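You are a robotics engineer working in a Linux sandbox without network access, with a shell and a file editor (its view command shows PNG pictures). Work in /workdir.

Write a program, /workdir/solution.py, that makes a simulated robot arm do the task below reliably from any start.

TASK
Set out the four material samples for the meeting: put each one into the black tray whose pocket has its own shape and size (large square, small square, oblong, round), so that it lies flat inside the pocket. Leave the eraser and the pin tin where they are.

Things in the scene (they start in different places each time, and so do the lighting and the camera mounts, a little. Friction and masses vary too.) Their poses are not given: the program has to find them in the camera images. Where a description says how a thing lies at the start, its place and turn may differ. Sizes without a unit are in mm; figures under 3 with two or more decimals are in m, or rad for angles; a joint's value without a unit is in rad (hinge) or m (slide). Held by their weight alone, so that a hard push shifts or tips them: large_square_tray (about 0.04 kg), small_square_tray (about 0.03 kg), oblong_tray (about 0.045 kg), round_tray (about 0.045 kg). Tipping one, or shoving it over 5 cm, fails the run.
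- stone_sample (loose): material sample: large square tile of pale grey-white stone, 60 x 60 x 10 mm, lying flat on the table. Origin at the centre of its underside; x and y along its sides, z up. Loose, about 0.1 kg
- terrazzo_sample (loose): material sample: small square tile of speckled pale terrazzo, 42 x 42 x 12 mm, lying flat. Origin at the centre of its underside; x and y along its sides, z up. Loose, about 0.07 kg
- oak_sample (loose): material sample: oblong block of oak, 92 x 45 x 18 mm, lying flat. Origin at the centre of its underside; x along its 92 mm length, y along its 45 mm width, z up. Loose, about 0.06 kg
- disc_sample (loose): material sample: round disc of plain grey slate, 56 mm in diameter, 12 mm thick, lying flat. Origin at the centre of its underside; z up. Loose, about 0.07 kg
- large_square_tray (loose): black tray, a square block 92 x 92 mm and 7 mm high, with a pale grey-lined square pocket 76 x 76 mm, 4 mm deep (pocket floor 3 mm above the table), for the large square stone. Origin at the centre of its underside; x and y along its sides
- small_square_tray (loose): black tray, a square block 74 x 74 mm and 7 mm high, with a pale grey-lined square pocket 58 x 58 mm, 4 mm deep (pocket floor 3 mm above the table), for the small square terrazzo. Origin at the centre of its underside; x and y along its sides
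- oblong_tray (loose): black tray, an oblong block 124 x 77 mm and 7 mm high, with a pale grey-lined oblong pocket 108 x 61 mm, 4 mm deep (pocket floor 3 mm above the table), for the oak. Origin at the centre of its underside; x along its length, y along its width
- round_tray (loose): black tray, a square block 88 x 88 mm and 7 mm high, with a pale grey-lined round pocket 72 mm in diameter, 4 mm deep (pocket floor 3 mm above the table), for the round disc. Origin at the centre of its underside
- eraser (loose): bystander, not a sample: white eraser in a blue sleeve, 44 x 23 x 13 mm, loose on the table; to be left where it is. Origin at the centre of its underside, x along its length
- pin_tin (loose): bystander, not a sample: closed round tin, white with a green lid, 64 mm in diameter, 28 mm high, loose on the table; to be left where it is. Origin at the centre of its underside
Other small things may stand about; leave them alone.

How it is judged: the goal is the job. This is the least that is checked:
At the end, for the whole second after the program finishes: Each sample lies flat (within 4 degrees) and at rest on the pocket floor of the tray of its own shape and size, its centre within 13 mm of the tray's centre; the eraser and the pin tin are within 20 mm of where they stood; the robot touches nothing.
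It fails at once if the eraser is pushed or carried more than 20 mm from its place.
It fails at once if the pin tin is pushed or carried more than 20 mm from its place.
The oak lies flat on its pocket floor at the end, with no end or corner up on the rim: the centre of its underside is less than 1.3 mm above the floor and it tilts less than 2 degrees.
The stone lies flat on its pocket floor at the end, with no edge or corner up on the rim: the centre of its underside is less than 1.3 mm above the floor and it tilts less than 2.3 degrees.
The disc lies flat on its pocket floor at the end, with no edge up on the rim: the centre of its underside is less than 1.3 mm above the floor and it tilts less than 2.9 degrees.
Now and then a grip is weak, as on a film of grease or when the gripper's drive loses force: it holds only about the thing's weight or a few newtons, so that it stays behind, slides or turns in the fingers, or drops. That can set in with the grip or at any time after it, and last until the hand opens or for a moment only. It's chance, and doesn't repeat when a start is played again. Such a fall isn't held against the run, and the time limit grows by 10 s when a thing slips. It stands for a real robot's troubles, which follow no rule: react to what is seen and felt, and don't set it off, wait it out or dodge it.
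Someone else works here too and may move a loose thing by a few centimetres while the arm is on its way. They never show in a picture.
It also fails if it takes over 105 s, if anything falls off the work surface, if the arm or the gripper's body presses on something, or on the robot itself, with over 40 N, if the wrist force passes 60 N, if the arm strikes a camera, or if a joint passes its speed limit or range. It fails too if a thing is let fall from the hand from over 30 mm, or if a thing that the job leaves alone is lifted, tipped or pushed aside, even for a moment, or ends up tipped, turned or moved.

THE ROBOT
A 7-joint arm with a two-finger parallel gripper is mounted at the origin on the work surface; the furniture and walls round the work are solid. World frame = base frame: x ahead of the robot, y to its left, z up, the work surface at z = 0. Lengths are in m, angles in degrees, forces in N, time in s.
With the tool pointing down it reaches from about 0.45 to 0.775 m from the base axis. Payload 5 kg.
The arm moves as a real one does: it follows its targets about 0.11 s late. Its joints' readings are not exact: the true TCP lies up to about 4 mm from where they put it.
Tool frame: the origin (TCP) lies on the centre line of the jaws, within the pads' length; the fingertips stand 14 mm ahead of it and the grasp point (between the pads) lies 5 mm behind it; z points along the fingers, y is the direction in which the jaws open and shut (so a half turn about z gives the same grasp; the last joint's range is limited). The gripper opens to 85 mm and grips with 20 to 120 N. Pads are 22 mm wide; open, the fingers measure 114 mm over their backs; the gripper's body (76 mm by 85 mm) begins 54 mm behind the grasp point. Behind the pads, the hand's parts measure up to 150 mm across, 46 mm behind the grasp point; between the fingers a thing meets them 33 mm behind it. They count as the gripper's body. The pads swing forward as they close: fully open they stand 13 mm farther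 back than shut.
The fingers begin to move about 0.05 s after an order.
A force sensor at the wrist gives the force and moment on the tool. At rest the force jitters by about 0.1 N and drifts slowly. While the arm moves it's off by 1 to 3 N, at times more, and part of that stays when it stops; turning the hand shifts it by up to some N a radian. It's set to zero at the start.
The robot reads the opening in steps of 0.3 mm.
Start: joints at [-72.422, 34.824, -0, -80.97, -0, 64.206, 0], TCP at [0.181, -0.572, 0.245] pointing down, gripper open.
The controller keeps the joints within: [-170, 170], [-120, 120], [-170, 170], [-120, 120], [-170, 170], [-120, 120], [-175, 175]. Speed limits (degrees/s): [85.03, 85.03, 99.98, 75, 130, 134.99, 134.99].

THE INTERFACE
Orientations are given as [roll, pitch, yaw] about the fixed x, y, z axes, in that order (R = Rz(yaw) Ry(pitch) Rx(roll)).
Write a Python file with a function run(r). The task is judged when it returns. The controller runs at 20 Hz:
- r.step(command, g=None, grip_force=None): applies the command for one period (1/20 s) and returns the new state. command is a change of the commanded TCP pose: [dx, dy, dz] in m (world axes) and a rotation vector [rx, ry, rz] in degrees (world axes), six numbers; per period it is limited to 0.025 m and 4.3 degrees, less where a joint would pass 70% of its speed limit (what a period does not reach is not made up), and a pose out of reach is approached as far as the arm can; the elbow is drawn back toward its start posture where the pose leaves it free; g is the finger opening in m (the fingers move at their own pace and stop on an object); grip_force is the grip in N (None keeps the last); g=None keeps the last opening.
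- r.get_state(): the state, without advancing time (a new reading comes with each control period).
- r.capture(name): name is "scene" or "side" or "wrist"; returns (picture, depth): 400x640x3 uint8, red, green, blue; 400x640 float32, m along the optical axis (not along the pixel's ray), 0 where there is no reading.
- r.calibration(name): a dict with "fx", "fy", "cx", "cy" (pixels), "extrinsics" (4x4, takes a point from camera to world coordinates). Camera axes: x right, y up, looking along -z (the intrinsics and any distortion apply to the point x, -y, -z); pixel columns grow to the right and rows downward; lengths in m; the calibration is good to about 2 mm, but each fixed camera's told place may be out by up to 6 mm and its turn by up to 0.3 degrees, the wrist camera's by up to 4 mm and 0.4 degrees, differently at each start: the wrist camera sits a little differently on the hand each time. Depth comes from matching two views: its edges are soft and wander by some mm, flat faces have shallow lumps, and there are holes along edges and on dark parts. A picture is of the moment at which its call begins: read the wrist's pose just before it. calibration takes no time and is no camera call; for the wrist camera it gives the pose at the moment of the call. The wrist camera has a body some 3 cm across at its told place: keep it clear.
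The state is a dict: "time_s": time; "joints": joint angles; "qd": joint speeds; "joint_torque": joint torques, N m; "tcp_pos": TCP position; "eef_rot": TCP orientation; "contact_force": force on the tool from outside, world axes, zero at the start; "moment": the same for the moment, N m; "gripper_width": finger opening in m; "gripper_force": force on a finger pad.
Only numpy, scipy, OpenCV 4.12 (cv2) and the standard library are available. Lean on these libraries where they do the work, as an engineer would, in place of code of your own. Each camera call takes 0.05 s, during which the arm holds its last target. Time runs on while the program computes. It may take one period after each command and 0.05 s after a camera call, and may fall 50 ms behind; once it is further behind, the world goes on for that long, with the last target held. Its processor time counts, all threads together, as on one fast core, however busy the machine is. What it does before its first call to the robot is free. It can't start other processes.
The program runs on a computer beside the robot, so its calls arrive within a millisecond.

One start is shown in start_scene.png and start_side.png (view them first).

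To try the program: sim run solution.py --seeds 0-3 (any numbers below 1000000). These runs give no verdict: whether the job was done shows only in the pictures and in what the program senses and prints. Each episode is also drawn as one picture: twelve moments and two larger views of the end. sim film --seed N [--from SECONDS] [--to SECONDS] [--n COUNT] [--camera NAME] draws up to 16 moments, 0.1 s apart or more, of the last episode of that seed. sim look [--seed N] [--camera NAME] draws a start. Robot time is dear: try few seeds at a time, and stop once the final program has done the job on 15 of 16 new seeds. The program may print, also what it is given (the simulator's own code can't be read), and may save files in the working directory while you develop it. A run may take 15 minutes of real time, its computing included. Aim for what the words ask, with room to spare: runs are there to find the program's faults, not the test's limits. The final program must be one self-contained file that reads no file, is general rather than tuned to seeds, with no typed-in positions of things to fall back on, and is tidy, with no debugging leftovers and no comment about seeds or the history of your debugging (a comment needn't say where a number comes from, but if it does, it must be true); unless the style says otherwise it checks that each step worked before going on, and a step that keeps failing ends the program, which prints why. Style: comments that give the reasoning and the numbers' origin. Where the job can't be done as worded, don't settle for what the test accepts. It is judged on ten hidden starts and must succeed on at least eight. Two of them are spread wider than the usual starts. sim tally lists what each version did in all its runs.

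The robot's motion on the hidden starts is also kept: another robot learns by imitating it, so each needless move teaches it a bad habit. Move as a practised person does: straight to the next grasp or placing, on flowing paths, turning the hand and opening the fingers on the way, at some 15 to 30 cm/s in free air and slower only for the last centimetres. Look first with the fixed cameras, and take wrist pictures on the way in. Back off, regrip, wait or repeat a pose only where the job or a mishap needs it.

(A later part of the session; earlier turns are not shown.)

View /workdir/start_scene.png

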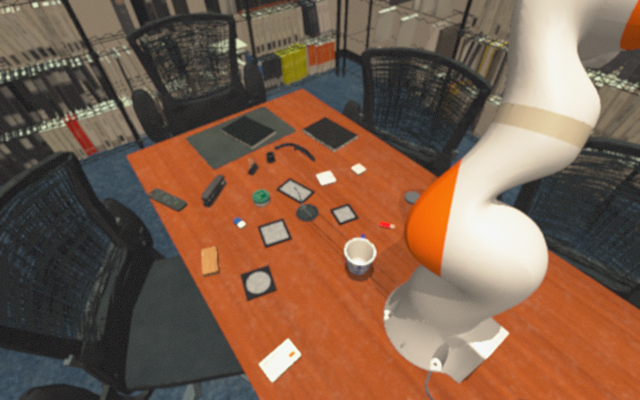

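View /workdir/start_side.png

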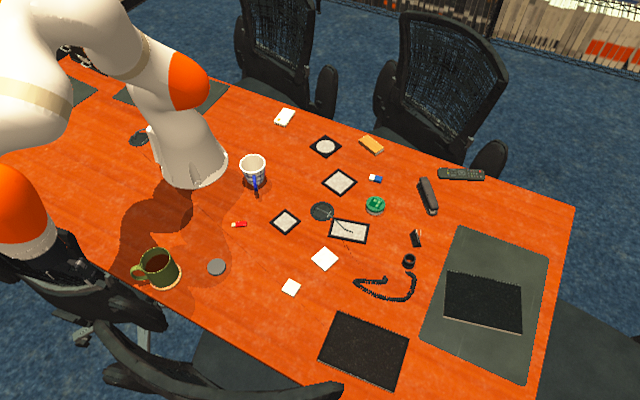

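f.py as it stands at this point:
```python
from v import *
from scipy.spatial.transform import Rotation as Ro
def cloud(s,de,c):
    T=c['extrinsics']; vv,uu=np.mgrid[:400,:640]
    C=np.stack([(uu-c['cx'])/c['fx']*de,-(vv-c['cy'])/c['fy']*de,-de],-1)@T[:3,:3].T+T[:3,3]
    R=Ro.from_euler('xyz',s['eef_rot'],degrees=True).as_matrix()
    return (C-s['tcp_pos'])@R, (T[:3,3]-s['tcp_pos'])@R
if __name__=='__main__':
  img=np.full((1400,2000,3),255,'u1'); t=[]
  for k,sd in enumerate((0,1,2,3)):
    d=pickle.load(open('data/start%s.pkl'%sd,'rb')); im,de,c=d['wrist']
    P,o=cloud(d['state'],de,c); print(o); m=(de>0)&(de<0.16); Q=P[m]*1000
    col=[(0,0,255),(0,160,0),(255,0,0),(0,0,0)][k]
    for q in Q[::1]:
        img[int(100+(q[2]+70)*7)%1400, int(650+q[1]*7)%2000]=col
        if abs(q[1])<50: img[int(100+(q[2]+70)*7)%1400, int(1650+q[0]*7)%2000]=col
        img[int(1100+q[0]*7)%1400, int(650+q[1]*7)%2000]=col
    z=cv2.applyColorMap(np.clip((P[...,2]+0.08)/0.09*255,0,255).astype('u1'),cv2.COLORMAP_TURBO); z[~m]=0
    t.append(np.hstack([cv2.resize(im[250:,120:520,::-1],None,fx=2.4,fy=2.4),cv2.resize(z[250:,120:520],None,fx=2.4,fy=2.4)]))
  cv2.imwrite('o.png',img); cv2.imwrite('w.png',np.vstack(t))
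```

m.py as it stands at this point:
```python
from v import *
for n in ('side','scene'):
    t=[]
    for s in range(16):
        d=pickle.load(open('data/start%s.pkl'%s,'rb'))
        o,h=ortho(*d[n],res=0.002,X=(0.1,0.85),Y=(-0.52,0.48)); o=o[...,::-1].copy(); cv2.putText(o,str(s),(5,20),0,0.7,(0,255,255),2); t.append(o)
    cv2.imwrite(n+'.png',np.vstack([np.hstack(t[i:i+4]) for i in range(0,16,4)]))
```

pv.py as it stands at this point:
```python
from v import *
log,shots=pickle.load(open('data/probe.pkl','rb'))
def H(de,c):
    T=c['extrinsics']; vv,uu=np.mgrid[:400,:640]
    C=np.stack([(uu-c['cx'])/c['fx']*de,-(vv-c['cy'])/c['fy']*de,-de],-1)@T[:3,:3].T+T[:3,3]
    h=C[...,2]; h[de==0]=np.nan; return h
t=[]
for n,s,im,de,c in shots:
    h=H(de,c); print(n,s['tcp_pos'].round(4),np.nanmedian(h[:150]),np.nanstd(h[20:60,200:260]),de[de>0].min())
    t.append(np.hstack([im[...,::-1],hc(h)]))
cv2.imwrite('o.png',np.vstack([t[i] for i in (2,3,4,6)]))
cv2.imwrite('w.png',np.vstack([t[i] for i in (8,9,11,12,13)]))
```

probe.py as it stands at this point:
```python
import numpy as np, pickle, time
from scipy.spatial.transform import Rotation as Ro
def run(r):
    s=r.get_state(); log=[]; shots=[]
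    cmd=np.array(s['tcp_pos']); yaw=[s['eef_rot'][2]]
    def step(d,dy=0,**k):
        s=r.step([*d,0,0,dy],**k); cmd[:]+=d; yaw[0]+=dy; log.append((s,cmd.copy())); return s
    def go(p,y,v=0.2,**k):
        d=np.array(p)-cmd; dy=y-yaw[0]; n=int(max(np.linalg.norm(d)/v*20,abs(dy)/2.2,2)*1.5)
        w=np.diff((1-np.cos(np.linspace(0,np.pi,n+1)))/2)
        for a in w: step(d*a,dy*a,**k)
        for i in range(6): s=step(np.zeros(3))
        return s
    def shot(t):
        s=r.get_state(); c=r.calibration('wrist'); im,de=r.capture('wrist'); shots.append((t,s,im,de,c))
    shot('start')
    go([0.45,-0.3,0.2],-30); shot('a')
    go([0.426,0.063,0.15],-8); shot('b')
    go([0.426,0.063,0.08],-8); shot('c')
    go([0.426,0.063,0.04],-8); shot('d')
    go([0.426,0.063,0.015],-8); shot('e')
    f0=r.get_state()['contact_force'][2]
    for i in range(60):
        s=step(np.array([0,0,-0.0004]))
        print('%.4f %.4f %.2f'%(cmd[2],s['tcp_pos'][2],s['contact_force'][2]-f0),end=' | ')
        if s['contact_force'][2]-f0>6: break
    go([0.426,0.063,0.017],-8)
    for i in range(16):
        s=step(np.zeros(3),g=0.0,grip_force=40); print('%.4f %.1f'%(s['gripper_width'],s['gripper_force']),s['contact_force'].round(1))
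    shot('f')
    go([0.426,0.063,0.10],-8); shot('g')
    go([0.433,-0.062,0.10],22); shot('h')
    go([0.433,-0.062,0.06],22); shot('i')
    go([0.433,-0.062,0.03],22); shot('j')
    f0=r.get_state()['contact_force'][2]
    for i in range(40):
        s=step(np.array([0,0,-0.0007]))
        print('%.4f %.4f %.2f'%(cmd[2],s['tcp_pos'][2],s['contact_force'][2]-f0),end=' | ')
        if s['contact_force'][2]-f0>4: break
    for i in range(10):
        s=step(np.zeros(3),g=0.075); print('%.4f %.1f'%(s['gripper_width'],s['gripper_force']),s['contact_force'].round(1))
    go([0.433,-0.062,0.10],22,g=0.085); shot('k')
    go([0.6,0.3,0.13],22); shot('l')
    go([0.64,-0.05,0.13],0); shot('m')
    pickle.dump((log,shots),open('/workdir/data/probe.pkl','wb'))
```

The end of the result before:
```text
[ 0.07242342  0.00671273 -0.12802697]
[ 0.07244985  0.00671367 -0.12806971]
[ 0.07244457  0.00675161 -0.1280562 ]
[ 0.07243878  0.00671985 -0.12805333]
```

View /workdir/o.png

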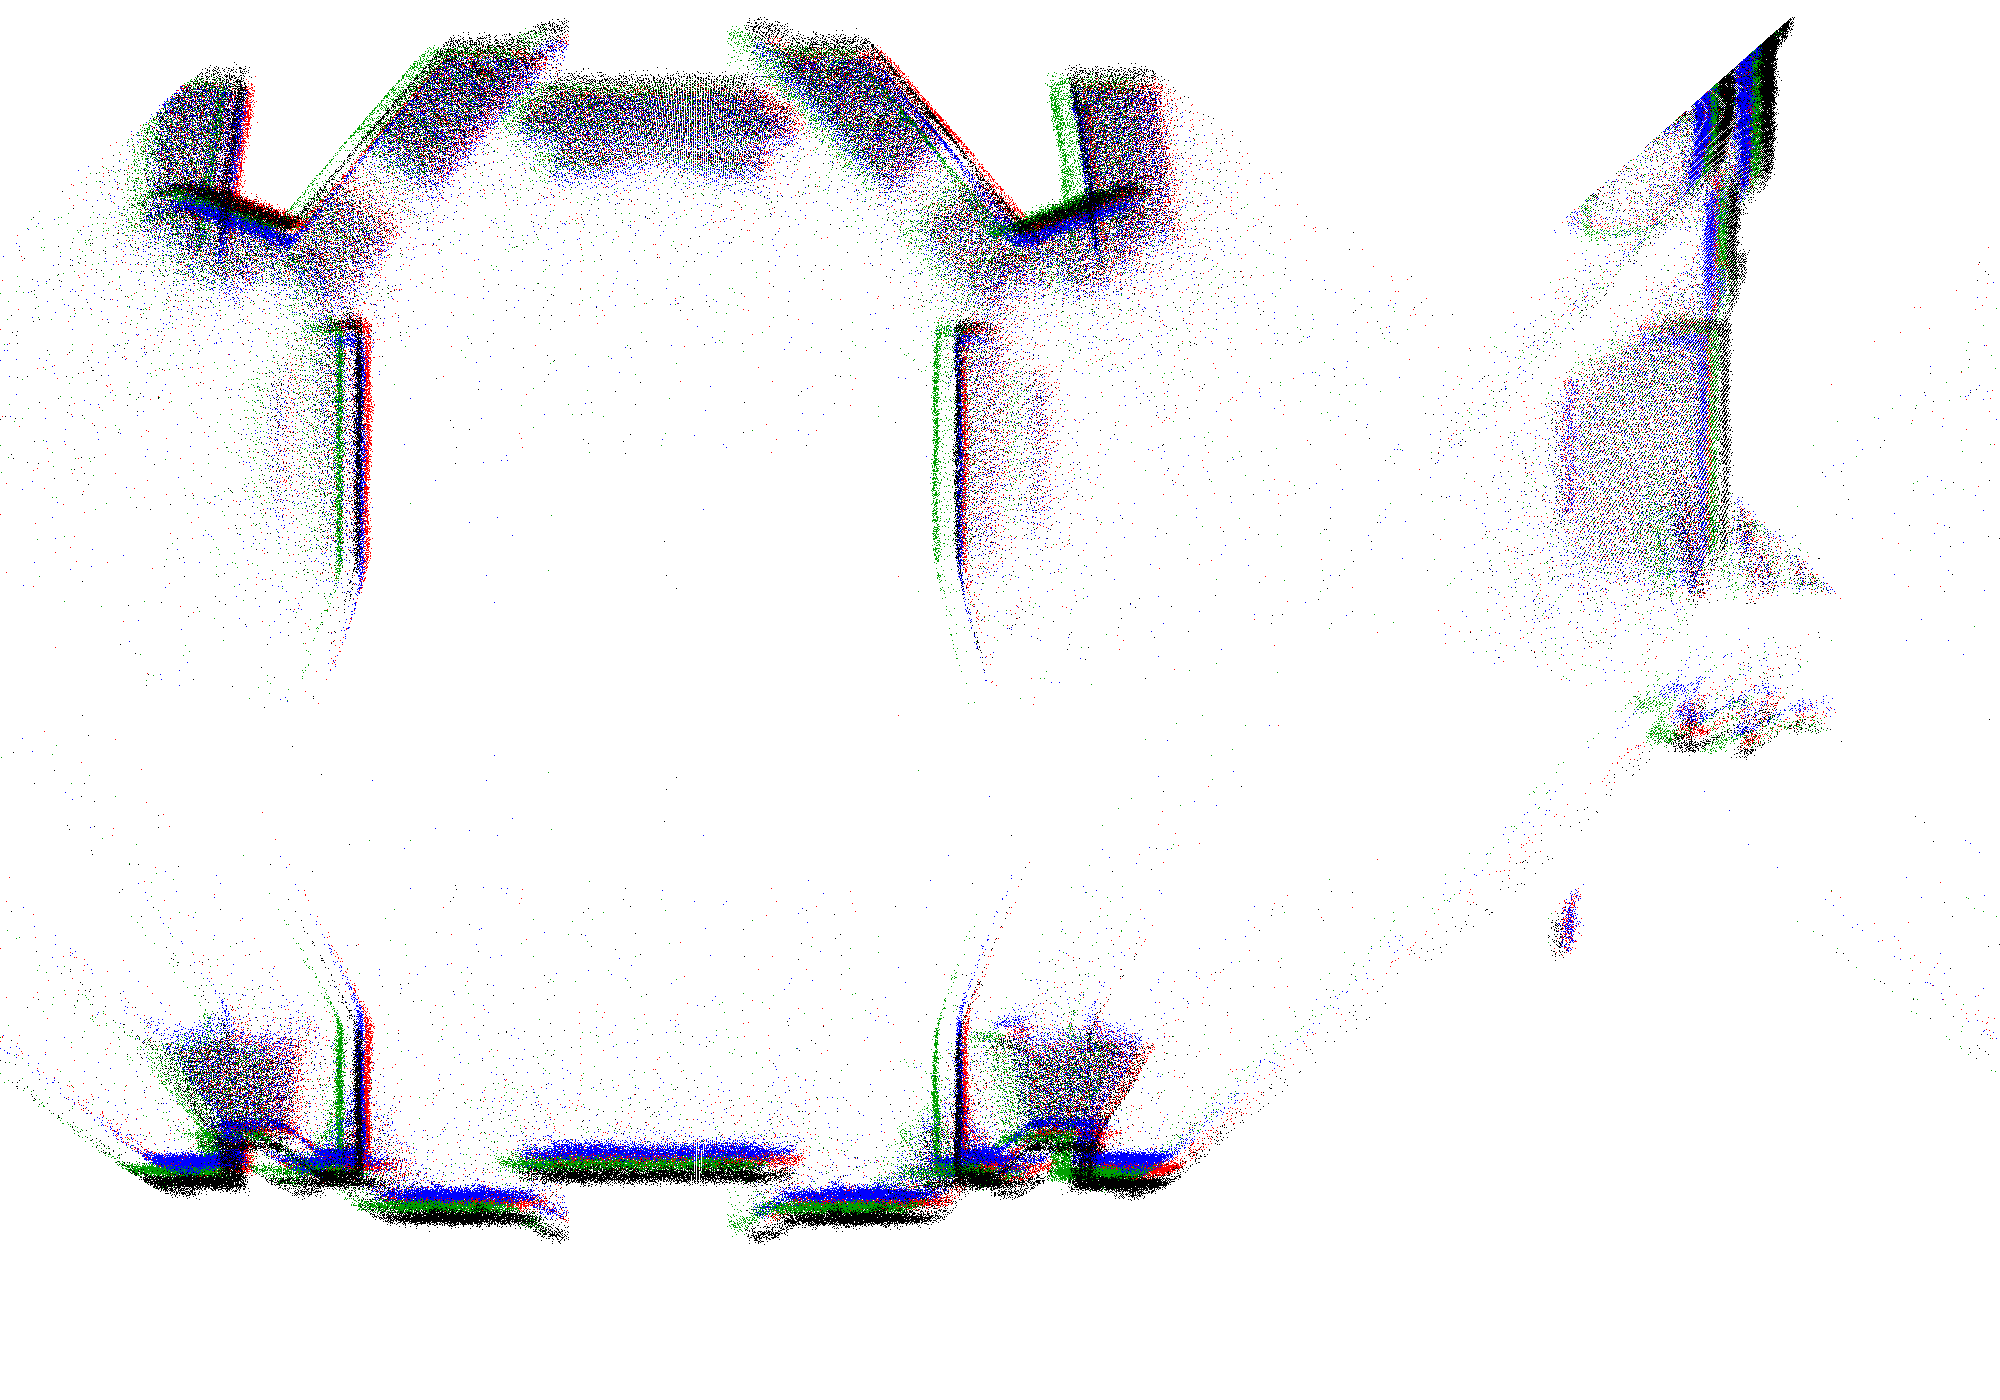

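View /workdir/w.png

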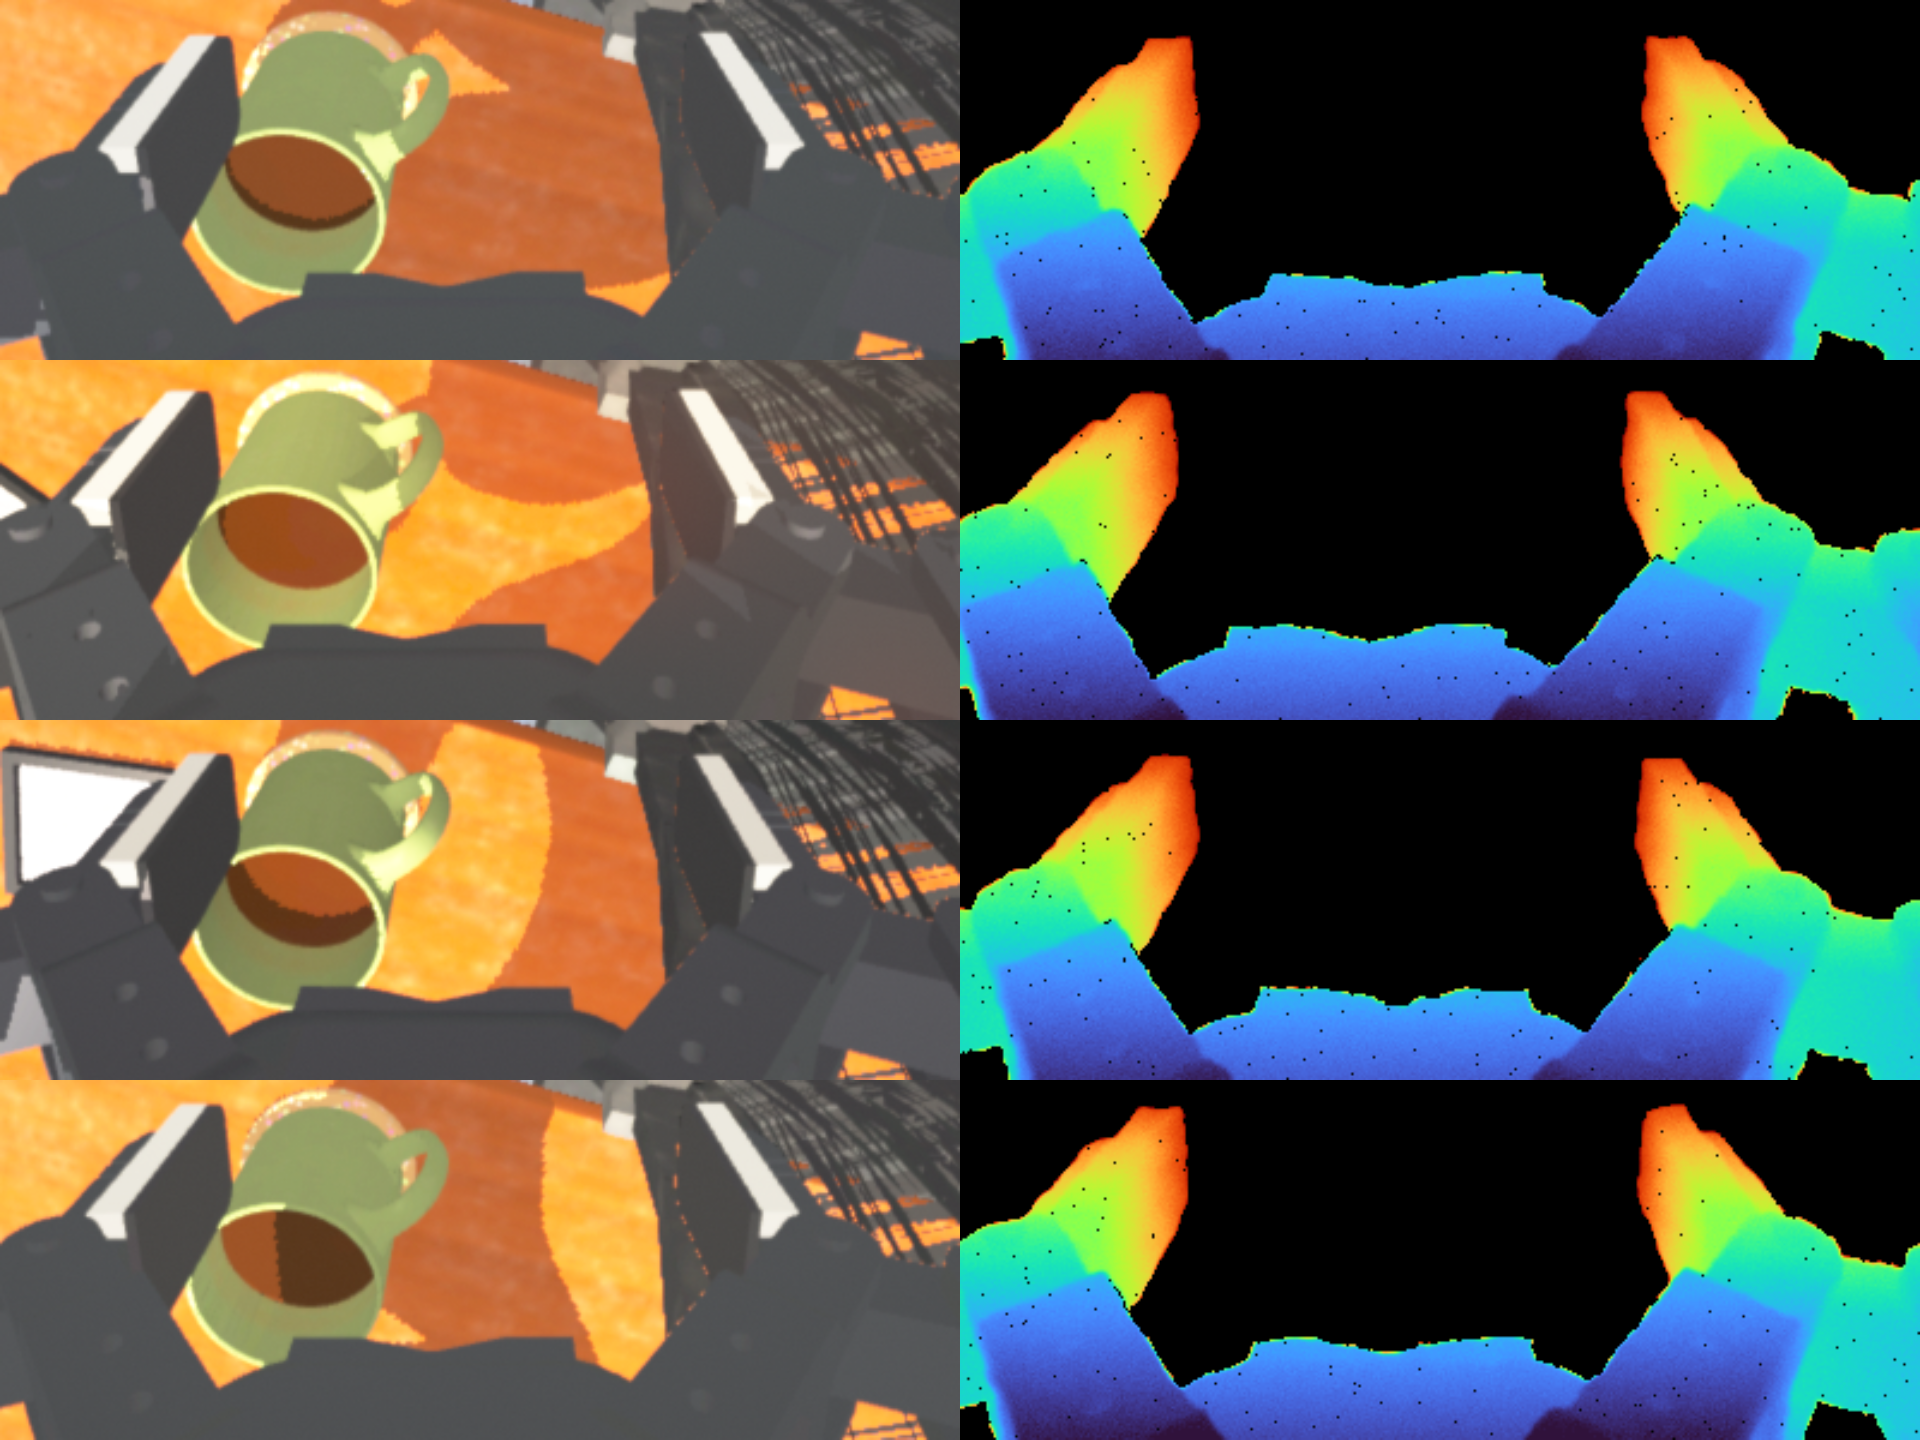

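```bash
cd /workdir; cat > f2.py <<'E'
from f import *
def feat(s,de,c):
    P,o=cloud(s,de,c); Q=P[(de>0)&(de<0.16)]*1000
    x,y,z=Q.T
    pad=(z>-28)&(z<-10)&(abs(x)<6)
    l=np.median(y[pad&(abs(y-43)<7)]); r=np.median(y[pad&(abs(y+43)<7)]); y=y-(l+r)/2
    px=np.median(x[(abs(y)<12)&(z<-60)&(x>0)])
    x=x-px+9.5
    f=np.median(x[(z>-28)&(z<-10)&(abs(abs(y)-46)<1.5)&(x>4)])
    led=(abs(abs(y)-57)<3)&(x>-6)&(x<2)&(z>-62)&(z<-44)
    tip=(abs(abs(y)-46)<2.5)&(x>6)&(z>-15)
    return (l+r)/2,l-r,px,f+px-9.5,np.median(z[led&(y>0)]),np.median(z[led&(y<0)]),np.std(z[led]),led.sum(),np.percentile(z[tip],95)
A=[]
for sd in range(16):
    d=pickle.load(open('data/start%s.pkl'%sd,'rb')); im,de,c=d['wrist']
    A.append(feat(d['state'],de,c)); print(sd,np.round(A[-1],2))
print(np.mean(A,0).round(2),np.std(A,0).round(2))
log,shots=pickle.load(open('data/probe.pkl','rb'))
for n,s,im,de,c in shots[:5]: print(n,np.round(feat(s,de,c),2))
E
python3 f2.py 2>&1 | sed 's/  */ /g'; python3 - <<'E'
import pickle,numpy as np
np.set_printoptions(suppress=True,precision=4,linewidth=150)
log,shots=pickle.load(open('/workdir/data/probe.pkl','rb'))
for s,c in log[:70:3]: print(round(s['time_s'],2),c,s['tcp_pos'],s['eef_rot'],s['contact_force'])
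E
```

```text
0 [ 2.220e+00 8.545e+01 8.400e+00 8.430e+00 -5.314e+01 -5.389e+01
 9.600e-01 1.094e+03 -3.440e+00]
1 [-1.820e+00 8.510e+01 9.180e+00 9.070e+00 -5.302e+01 -5.328e+01
 9.100e-01 1.120e+03 -2.410e+00]
2 [ 1.460e+00 8.556e+01 7.400e+00 7.560e+00 -5.175e+01 -5.121e+01
 9.400e-01 1.047e+03 -1.670e+00]
3 [ 1.160e+00 8.567e+01 1.074e+01 1.077e+01 -5.350e+01 -5.382e+01
 9.500e-01 1.139e+03 -3.790e+00]
4 [ 9.000e-01 8.532e+01 1.168e+01 1.138e+01 -4.914e+01 -4.934e+01
 8.900e-01 1.046e+03 -1.200e+00]
5 [ 1.800e+00 8.544e+01 1.339e+01 1.323e+01 -5.031e+01 -5.030e+01
 9.400e-01 1.115e+03 -1.400e+00]
6 [ 2.130e+00 8.527e+01 1.036e+01 1.035e+01 -5.483e+01 -5.504e+01
 9.100e-01 1.166e+03 -4.170e+00]
7 [-3.100e-01 8.566e+01 1.046e+01 1.013e+01 -5.297e+01 -5.276e+01
 9.100e-01 1.118e+03 -3.000e+00]
8 [-6.300e-01 8.525e+01 9.660e+00 9.560e+00 -5.328e+01 -5.274e+01
 9.400e-01 1.149e+03 -3.820e+00]
9 [ 2.490e+00 8.575e+01 9.960e+00 1.020e+01 -5.293e+01 -5.269e+01
 8.800e-01 1.095e+03 -2.730e+00]
10 [-1.560e+00 8.548e+01 8.300e+00 8.260e+00 -5.014e+01 -5.048e+01
 9.200e-01 1.043e+03 -5.000e-01]
11 [ 1.850e+00 8.543e+01 7.480e+00 7.500e+00 -5.127e+01 -5.043e+01
 9.500e-01 9.980e+02 -1.700e+00]
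12 [ 7.800e-01 8.526e+01 1.206e+01 1.202e+01 -5.485e+01 -5.506e+01
 8.900e-01 1.184e+03 -4.910e+00]
13 [ 2.860e+00 8.557e+01 1.008e+01 1.028e+01 -5.404e+01 -5.348e+01
 9.400e-01 1.145e+03 -4.800e+00]
14 [ 1.900e+00 8.539e+01 8.660e+00 8.890e+00 -5.272e+01 -5.295e+01
 9.400e-01 1.116e+03 -3.760e+00]
15 [-2.710e+00 8.538e+01 1.151e+01 1.114e+01 -5.454e+01 -5.476e+01
 9.000e-01 1.155e+03 -4.090e+00]
[ 7.80000e-01 8.54400e+01 9.96000e+00 9.92000e+00 -5.26500e+01
 -5.26400e+01 9.20000e-01 1.10812e+03 -2.96000e+00] [1.630e+00 1.700e-01 1.640e+00 1.550e+00 1.650e+00 1.740e+00 2.000e-02
 4.998e+01 1.310e+00]
start [ 2.280e+00 8.536e+01 8.370e+00 8.490e+00 -5.306e+01 -5.380e+01
 9.900e-01 1.133e+03 -3.120e+00]
a [ 2.290e+00 8.537e+01 8.410e+00 8.490e+00 -5.315e+01 -5.381e+01
 9.600e-01 1.102e+03 -4.070e+00]
b [ 2.310e+00 8.555e+01 8.380e+00 8.370e+00 -5.313e+01 -5.381e+01
 9.300e-01 1.103e+03 -4.980e+00]
c [ 2.250e+00 8.545e+01 8.460e+00 8.490e+00 -5.316e+01 -5.385e+01
 9.600e-01 1.116e+03 -4.330e+00]
d [ 2.300e+00 8.524e+01 8.420e+00 8.430e+00 -5.322e+01 -5.389e+01
 9.600e-01 1.128e+03 3.872e+01]
0.1 [ 0.1814 -0.5718  0.2453] [ 0.1812 -0.572   0.2453] [-179.9995    0.0004  -72.427 ] [-0.0742 -0.164   0.0209]
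0.25 [ 0.1845 -0.5687  0.2448] [ 0.1822 -0.5709  0.2451] [179.9993   0.0003 -72.2553] [-0.353  -0.3112  0.0142]
0.4 [ 0.1911 -0.562   0.2437] [ 0.1865 -0.5665  0.2444] [179.9989   0.0011 -71.5719] [-0.9407 -0.3545  0.4478]
0.55 [ 0.2011 -0.5519  0.242 ] [ 0.1944 -0.5587  0.2431] [179.9983  -0.0067 -70.3389] [-0.6022 -0.0988 -0.741 ]
0.7 [ 0.2143 -0.5386  0.2398] [ 0.2056 -0.5473  0.2412] [179.9979   0.0011 -68.5761] [-1.2354 -0.3316  0.0545]
0.85 [ 0.2302 -0.5225  0.2371] [ 0.2197 -0.5331  0.2388] [-179.9996    0.      -66.3502] [-0.5012 -1.088   0.1968]
1.0 [ 0.2484 -0.504   0.234 ] [ 0.2365 -0.5161  0.236 ] [-179.9994   -0.0028  -63.7049] [-0.4511 -0.0035 -0.5605]
1.15 [ 0.2685 -0.4837  0.2306] [ 0.2554 -0.497   0.2328] [179.999   -0.0004 -60.724 ] [-0.2844 -0.0241  0.0277]
1.3 [ 0.2898 -0.4621  0.227 ] [ 0.2759 -0.4762  0.2293] [179.9976   0.0015 -57.4796] [-1.9816 -0.2916 -0.2368]
1.45 [ 0.3119 -0.4397  0.2233] [ 0.2976 -0.4543  0.2257] [-179.9973    0.0003  -54.0665] [-1.0108 -1.0274 -0.0469]
1.6 [ 0.3341 -0.4173  0.2196] [ 0.3197 -0.432   0.2219] [179.9982   0.0015 -50.5743] [-0.992   0.8471  0.3945]
1.75 [ 0.3557 -0.3954  0.2159] [ 0.3418 -0.4097  0.2182] [179.9993   0.0008 -47.0959] [-1.1655  0.7284 -0.3326]
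1.9 [ 0.3763 -0.3746  0.2124] [ 0.3631 -0.3881  0.2147] [-179.9963   -0.0051  -43.7313] [-0.788  -0.1186 -0.0571]
2.05 [ 0.3952 -0.3555  0.2092] [ 0.3831 -0.3678  0.2113] [179.9989  -0.0012 -40.5713] [-0.1986  0.2725  0.1722]
2.2 [ 0.4119 -0.3385  0.2064] [ 0.4013 -0.3494  0.2082] [179.9997  -0.     -37.6965] [-2.2653 -0.3353  0.1582]
2.35 [ 0.426  -0.3242  0.204 ] [ 0.4171 -0.3334  0.2056] [179.9996   0.0004 -35.1967] [-1.3265  0.1716 -0.4179]
2.5 [ 0.4371 -0.313   0.2022] [ 0.4301 -0.3202  0.2033] [-179.9989   -0.0001  -33.1411] [-1.8404 -0.0454 -0.3694]
2.65 [ 0.4449 -0.3051  0.2009] [ 0.44   -0.3101  0.2017] [179.9998   0.0009 -31.5663] [-1.2332 -0.0469  0.0107]
2.8 [ 0.4492 -0.3008  0.2001] [ 0.4466 -0.3034  0.2006] [-179.9994   -0.0019  -30.5338] [-1.1417  0.0614 -0.6195]
2.95 [ 0.45 -0.3   0.2 ] [ 0.4496 -0.3003  0.2001] [-179.9963   -0.0014  -30.0553] [-1.4128  0.0289  0.0281]
3.1 [ 0.45 -0.3   0.2 ] [ 0.45   -0.2999  0.2   ] [-179.9986    0.0015  -29.9956] [-1.7417 -0.1707 -0.0654]
3.3 [ 0.45   -0.2997  0.2   ] [ 0.45   -0.2999  0.2   ] [-179.9988    0.001   -29.9994] [-1.7686 -0.411  -0.1403]
3.45 [ 0.4497 -0.2953  0.1994] [ 0.4498 -0.2984  0.1998] [179.9963   0.0007 -29.9055] [-1.988  -0.851   0.2625]
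3.6 [ 0.4491 -0.2857  0.198 ] [ 0.4495 -0.2922  0.1989] [179.999   -0.0031 -29.5308] [-2.2233 -0.7323 -0.5477]
```

```bash
cd /workdir; cat > c.py <<'E'
from f import *
def ramp(v,a,b): return np.clip((v-a)/(b-a),0,1)
def layers(o):
    o=o.astype('f4')+4; R,G,B=cv2.split(o); g=G/R; b=B/R
    ok=R>20; gt,bt=np.median(g[ok]),np.median(b[ok])
    tab=((abs(g-gt)<0.08)&(abs(b-bt)<0.1)&ok).astype('f4')
    lit=cv2.GaussianBlur(R*tab,(0,0),10)/(cv2.GaussianBlur(tab,(0,0),10)+1e-4)+1
    neutral=ramp(b,bt+0.22,bt+0.45)*ramp(g,1.35,1.2)*ramp(b,1.6,1.35)
    oak=ramp(g,gt+0.1,gt+0.22)*ramp(b,bt+0.45,bt+0.3)*ramp(R/lit,0.7,0.9)
    br=ramp(G/lit,0.38,0.52)
    dark=ramp(R/lit,0.7,0.5)*(1-br)*ramp(b,bt+.05,bt+.2)
    return np.dstack([neutral*br,oak,dark])
t=[]
for n in('side','scene'):
  for s in (2,4,7,8,10,11,14,15):
    d=pickle.load(open('data/start%s.pkl'%s,'rb'))
    o,h=ortho(*d[n],res=0.003,X=(0.1,0.85),Y=(-0.52,0.48)); t.append(cv2.resize((layers(o)*255).astype('u1'),None,fx=1.5,fy=1.5))
cv2.imwrite('o.png',np.vstack([np.hstack(t[i:i+4]) for i in range(0,16,4)]))
d=pickle.load(open('data/start5.pkl','rb')); t=[]
for n in ('side','scene','wrist'):
    im,de,c=d[n]; T=c['extrinsics']; vv,uu=np.mgrid[:400,:640]
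    C=(np.stack([(uu-c['cx'])/c['fx']*de,-(vv-c['cy'])/c['fy']*de,-de],-1)@T[:3,:3].T+T[:3,3])[de>0]
    M=np.full((200,280),-1.); i=((0.9-C[:,0])/.005).astype(int); j=((0.6-C[:,1])/.005).astype(int); k=(i>=0)&(i<200)&(j>=0)&(j<280)&(C[:,2]<0.32)
    np.maximum.at(M,(i[k],j[k]),C[k,2]); o=cv2.applyColorMap(np.clip(M/0.3*255,0,255).astype('u1'),cv2.COLORMAP_TURBO); o[M<-.05]=0
    cv2.circle(o,(int((0.6+.572)/.005),int((.9-.181)/.005)),3,(255,255,255)); t.append(cv2.resize(o,None,fx=3,fy=3,interpolation=0))
cv2.imwrite('w.png',np.vstack(t))
log,shots=pickle.load(open('data/probe.pkl','rb'))
for n,s,im,de,c in shots:
    P,o=cloud(s,de,c); x,y,z=(P[(de>0)&(de<0.16)]*1000).T; y=y-2.25; x=x+1.1; w=s['gripper_width']*1000
    led=(abs(abs(y)-57+(85.5-w)/2)<3)&(x>-6)&(x<2)&(z>-62)&(z<-38)
    print(n,w,led.sum(),np.median(z[led]) if led.any() else 0, np.median(z[(abs(x)<10)&(abs(y)<10)&(z>-20)]))
E
python3 c.py 2>/dev/null
```

View /workdir/o.png

View /workdir/w.png

```text
start 85.526 1132 -53.45284382573744 nan
a 85.526 1104 -53.45002593140573 nan
b 85.526 1100 -53.49094607525253 nan
c 85.526 1116 -53.545597553226585 nan
d 85.526 1139 -53.5580403383735 nan
e 85.526 1105 -53.54695062404253 2.8404528639781303
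f 58.260999999999996 766 -45.15541905296266 5.137415062234297
g 57.974 732 -45.168475064900946 5.534371479657883
h 57.974 736 -45.107512449635266 5.5180176246011134
i 57.974 744 -45.104808863711796 5.537243260691573
j 57.974 737 -45.026497259282436 5.523495084679873
k 84.952 1092 -53.29531147978831 nan
l 84.952 1104 -53.287558543379234 nan
m 84.952 1136 -53.29313206707518 nan
```

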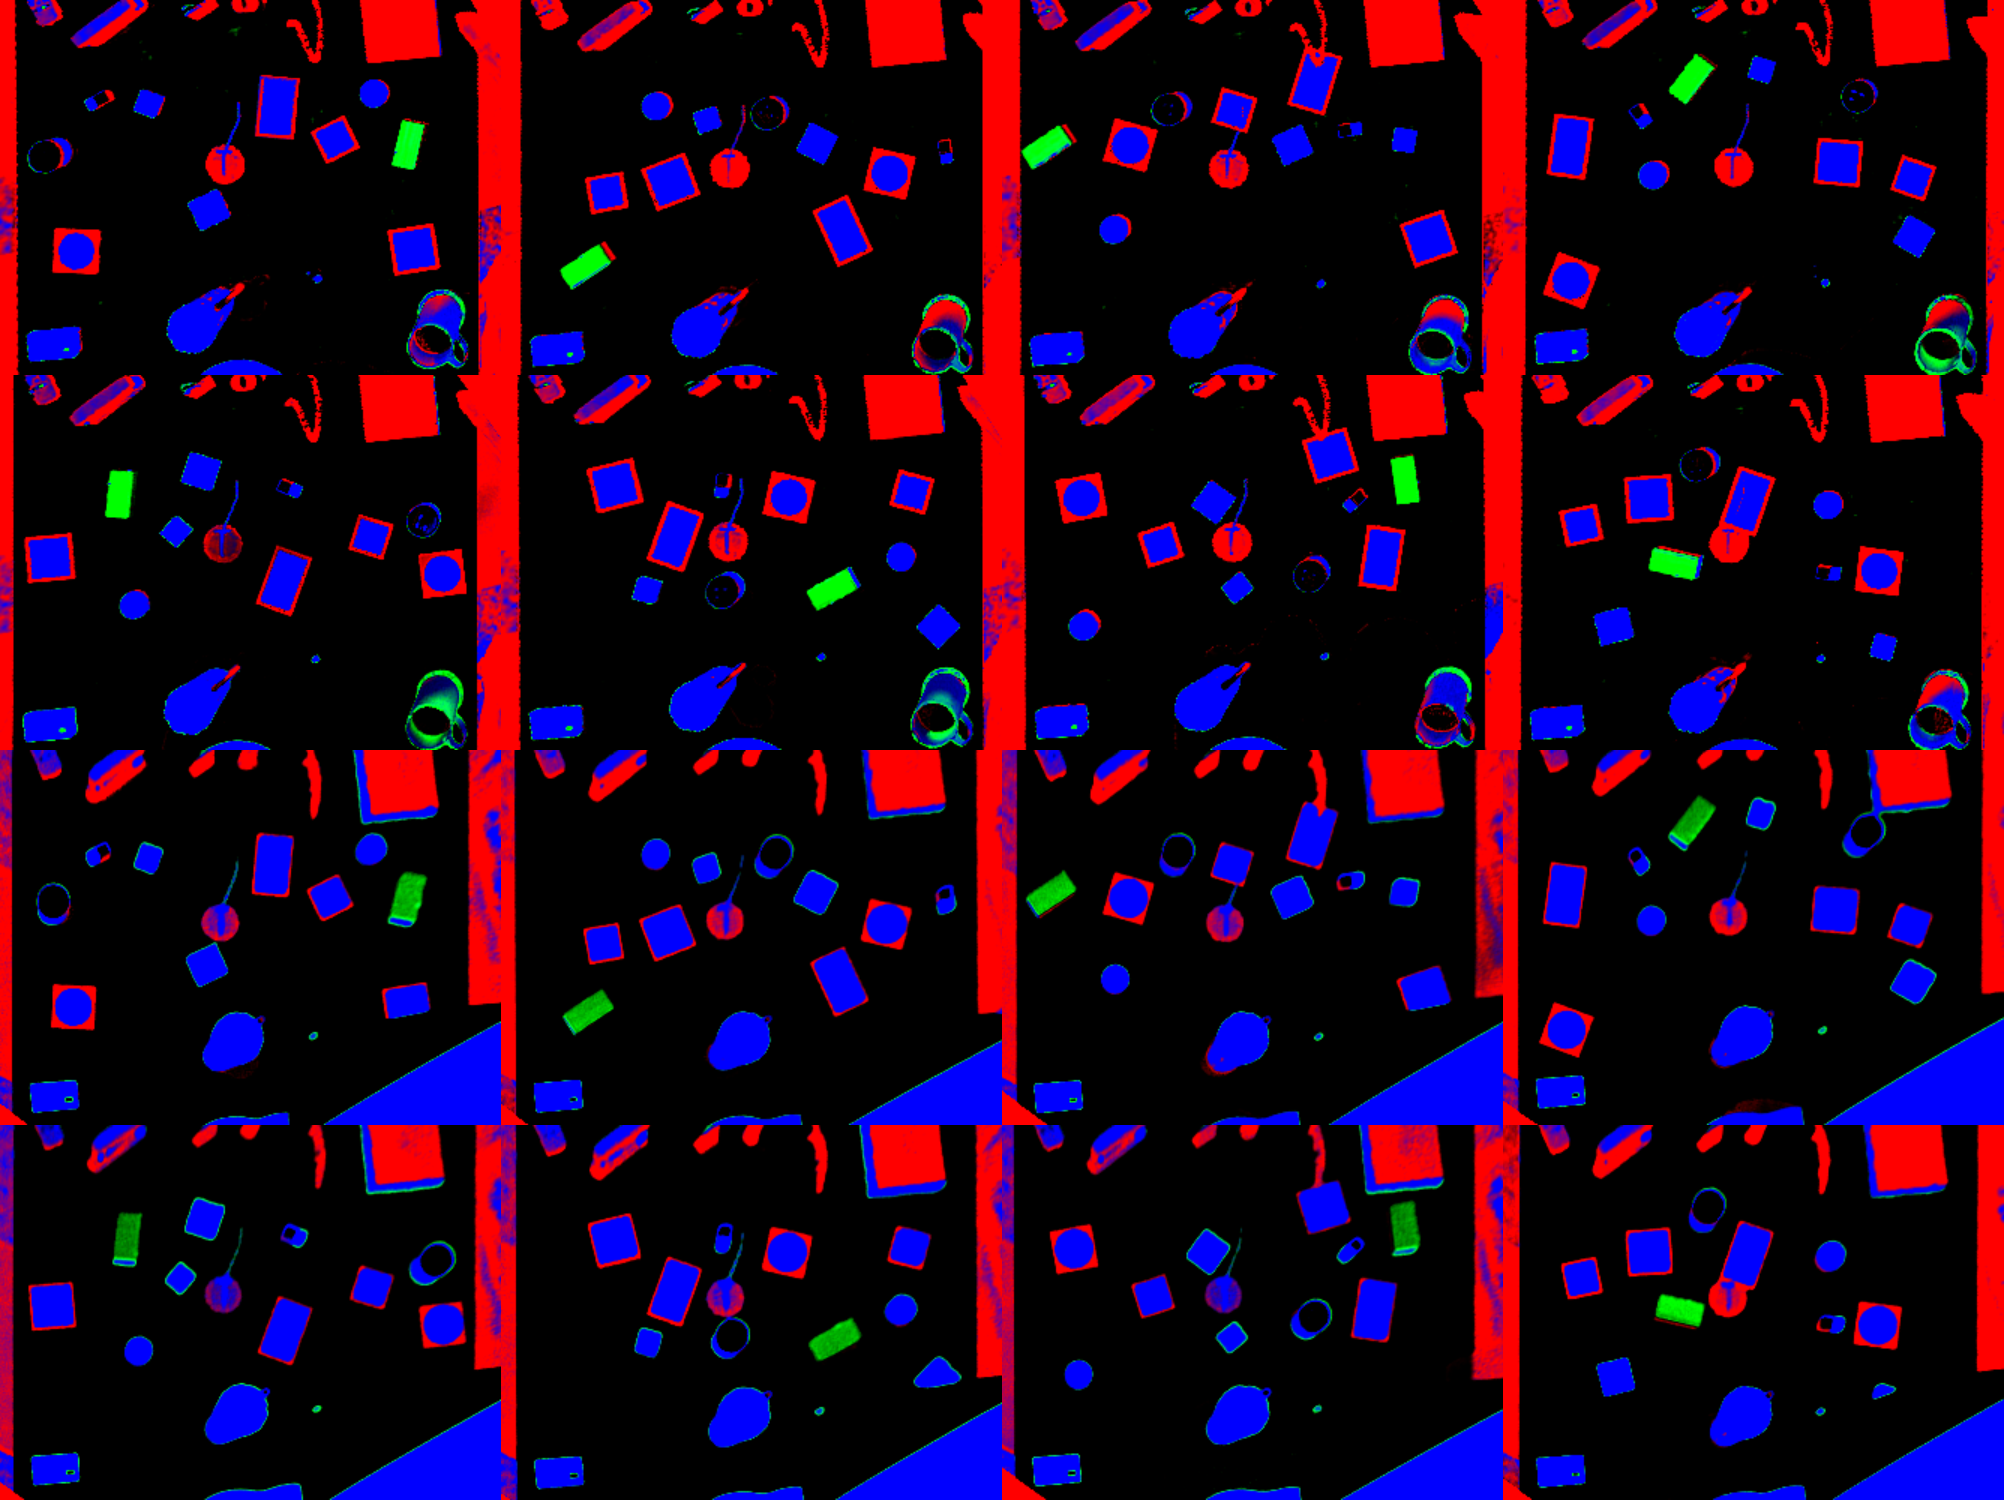

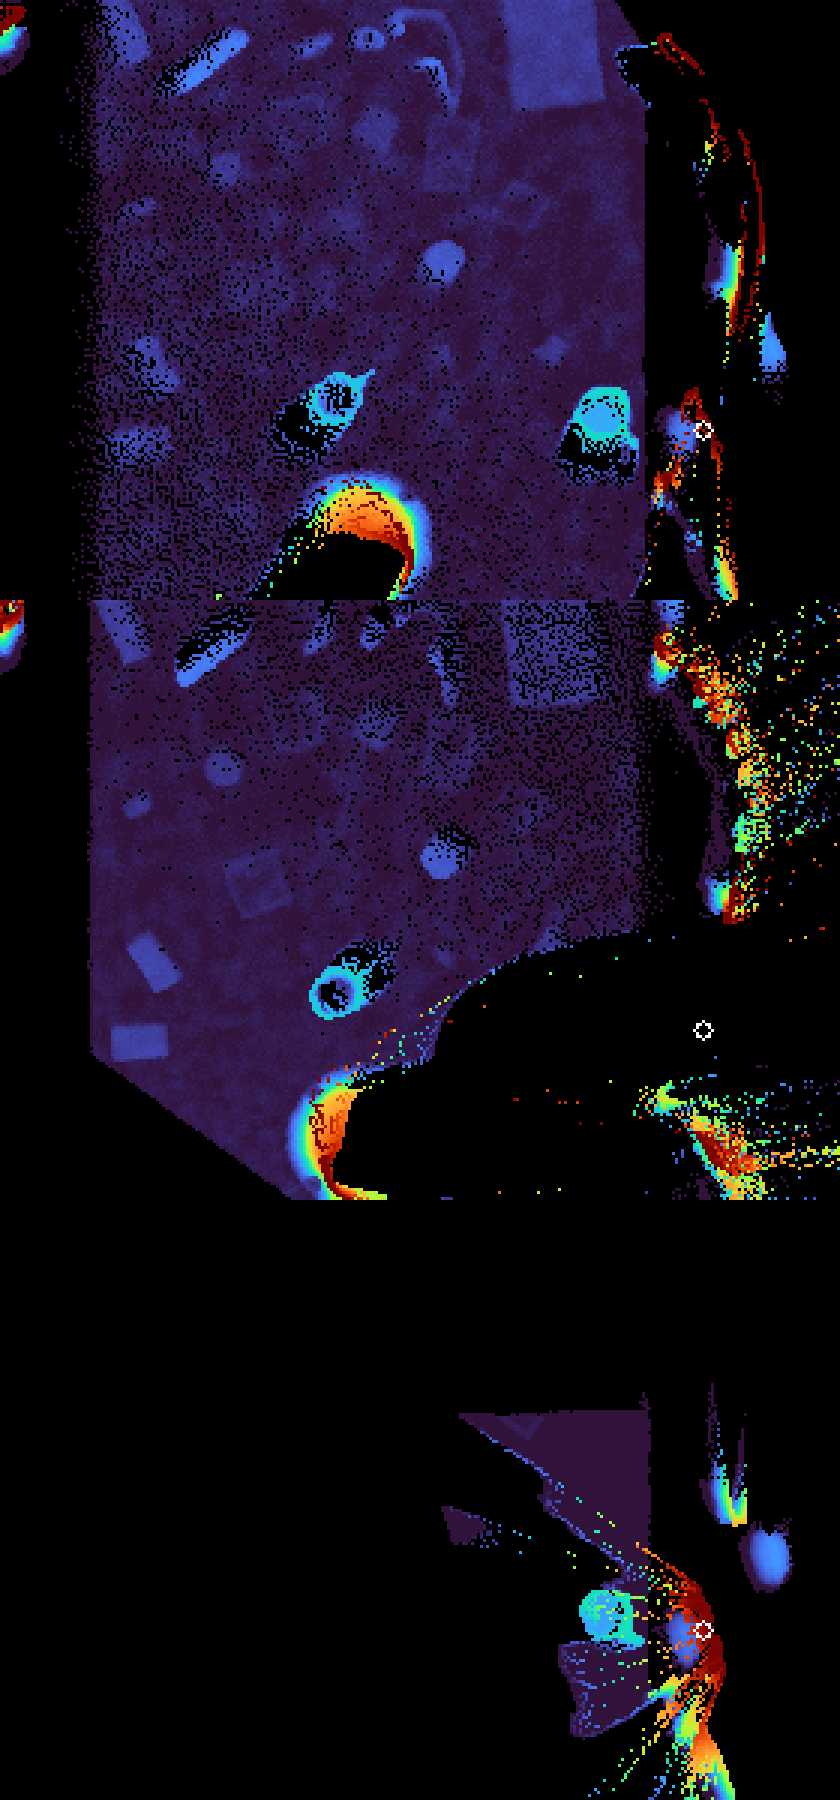

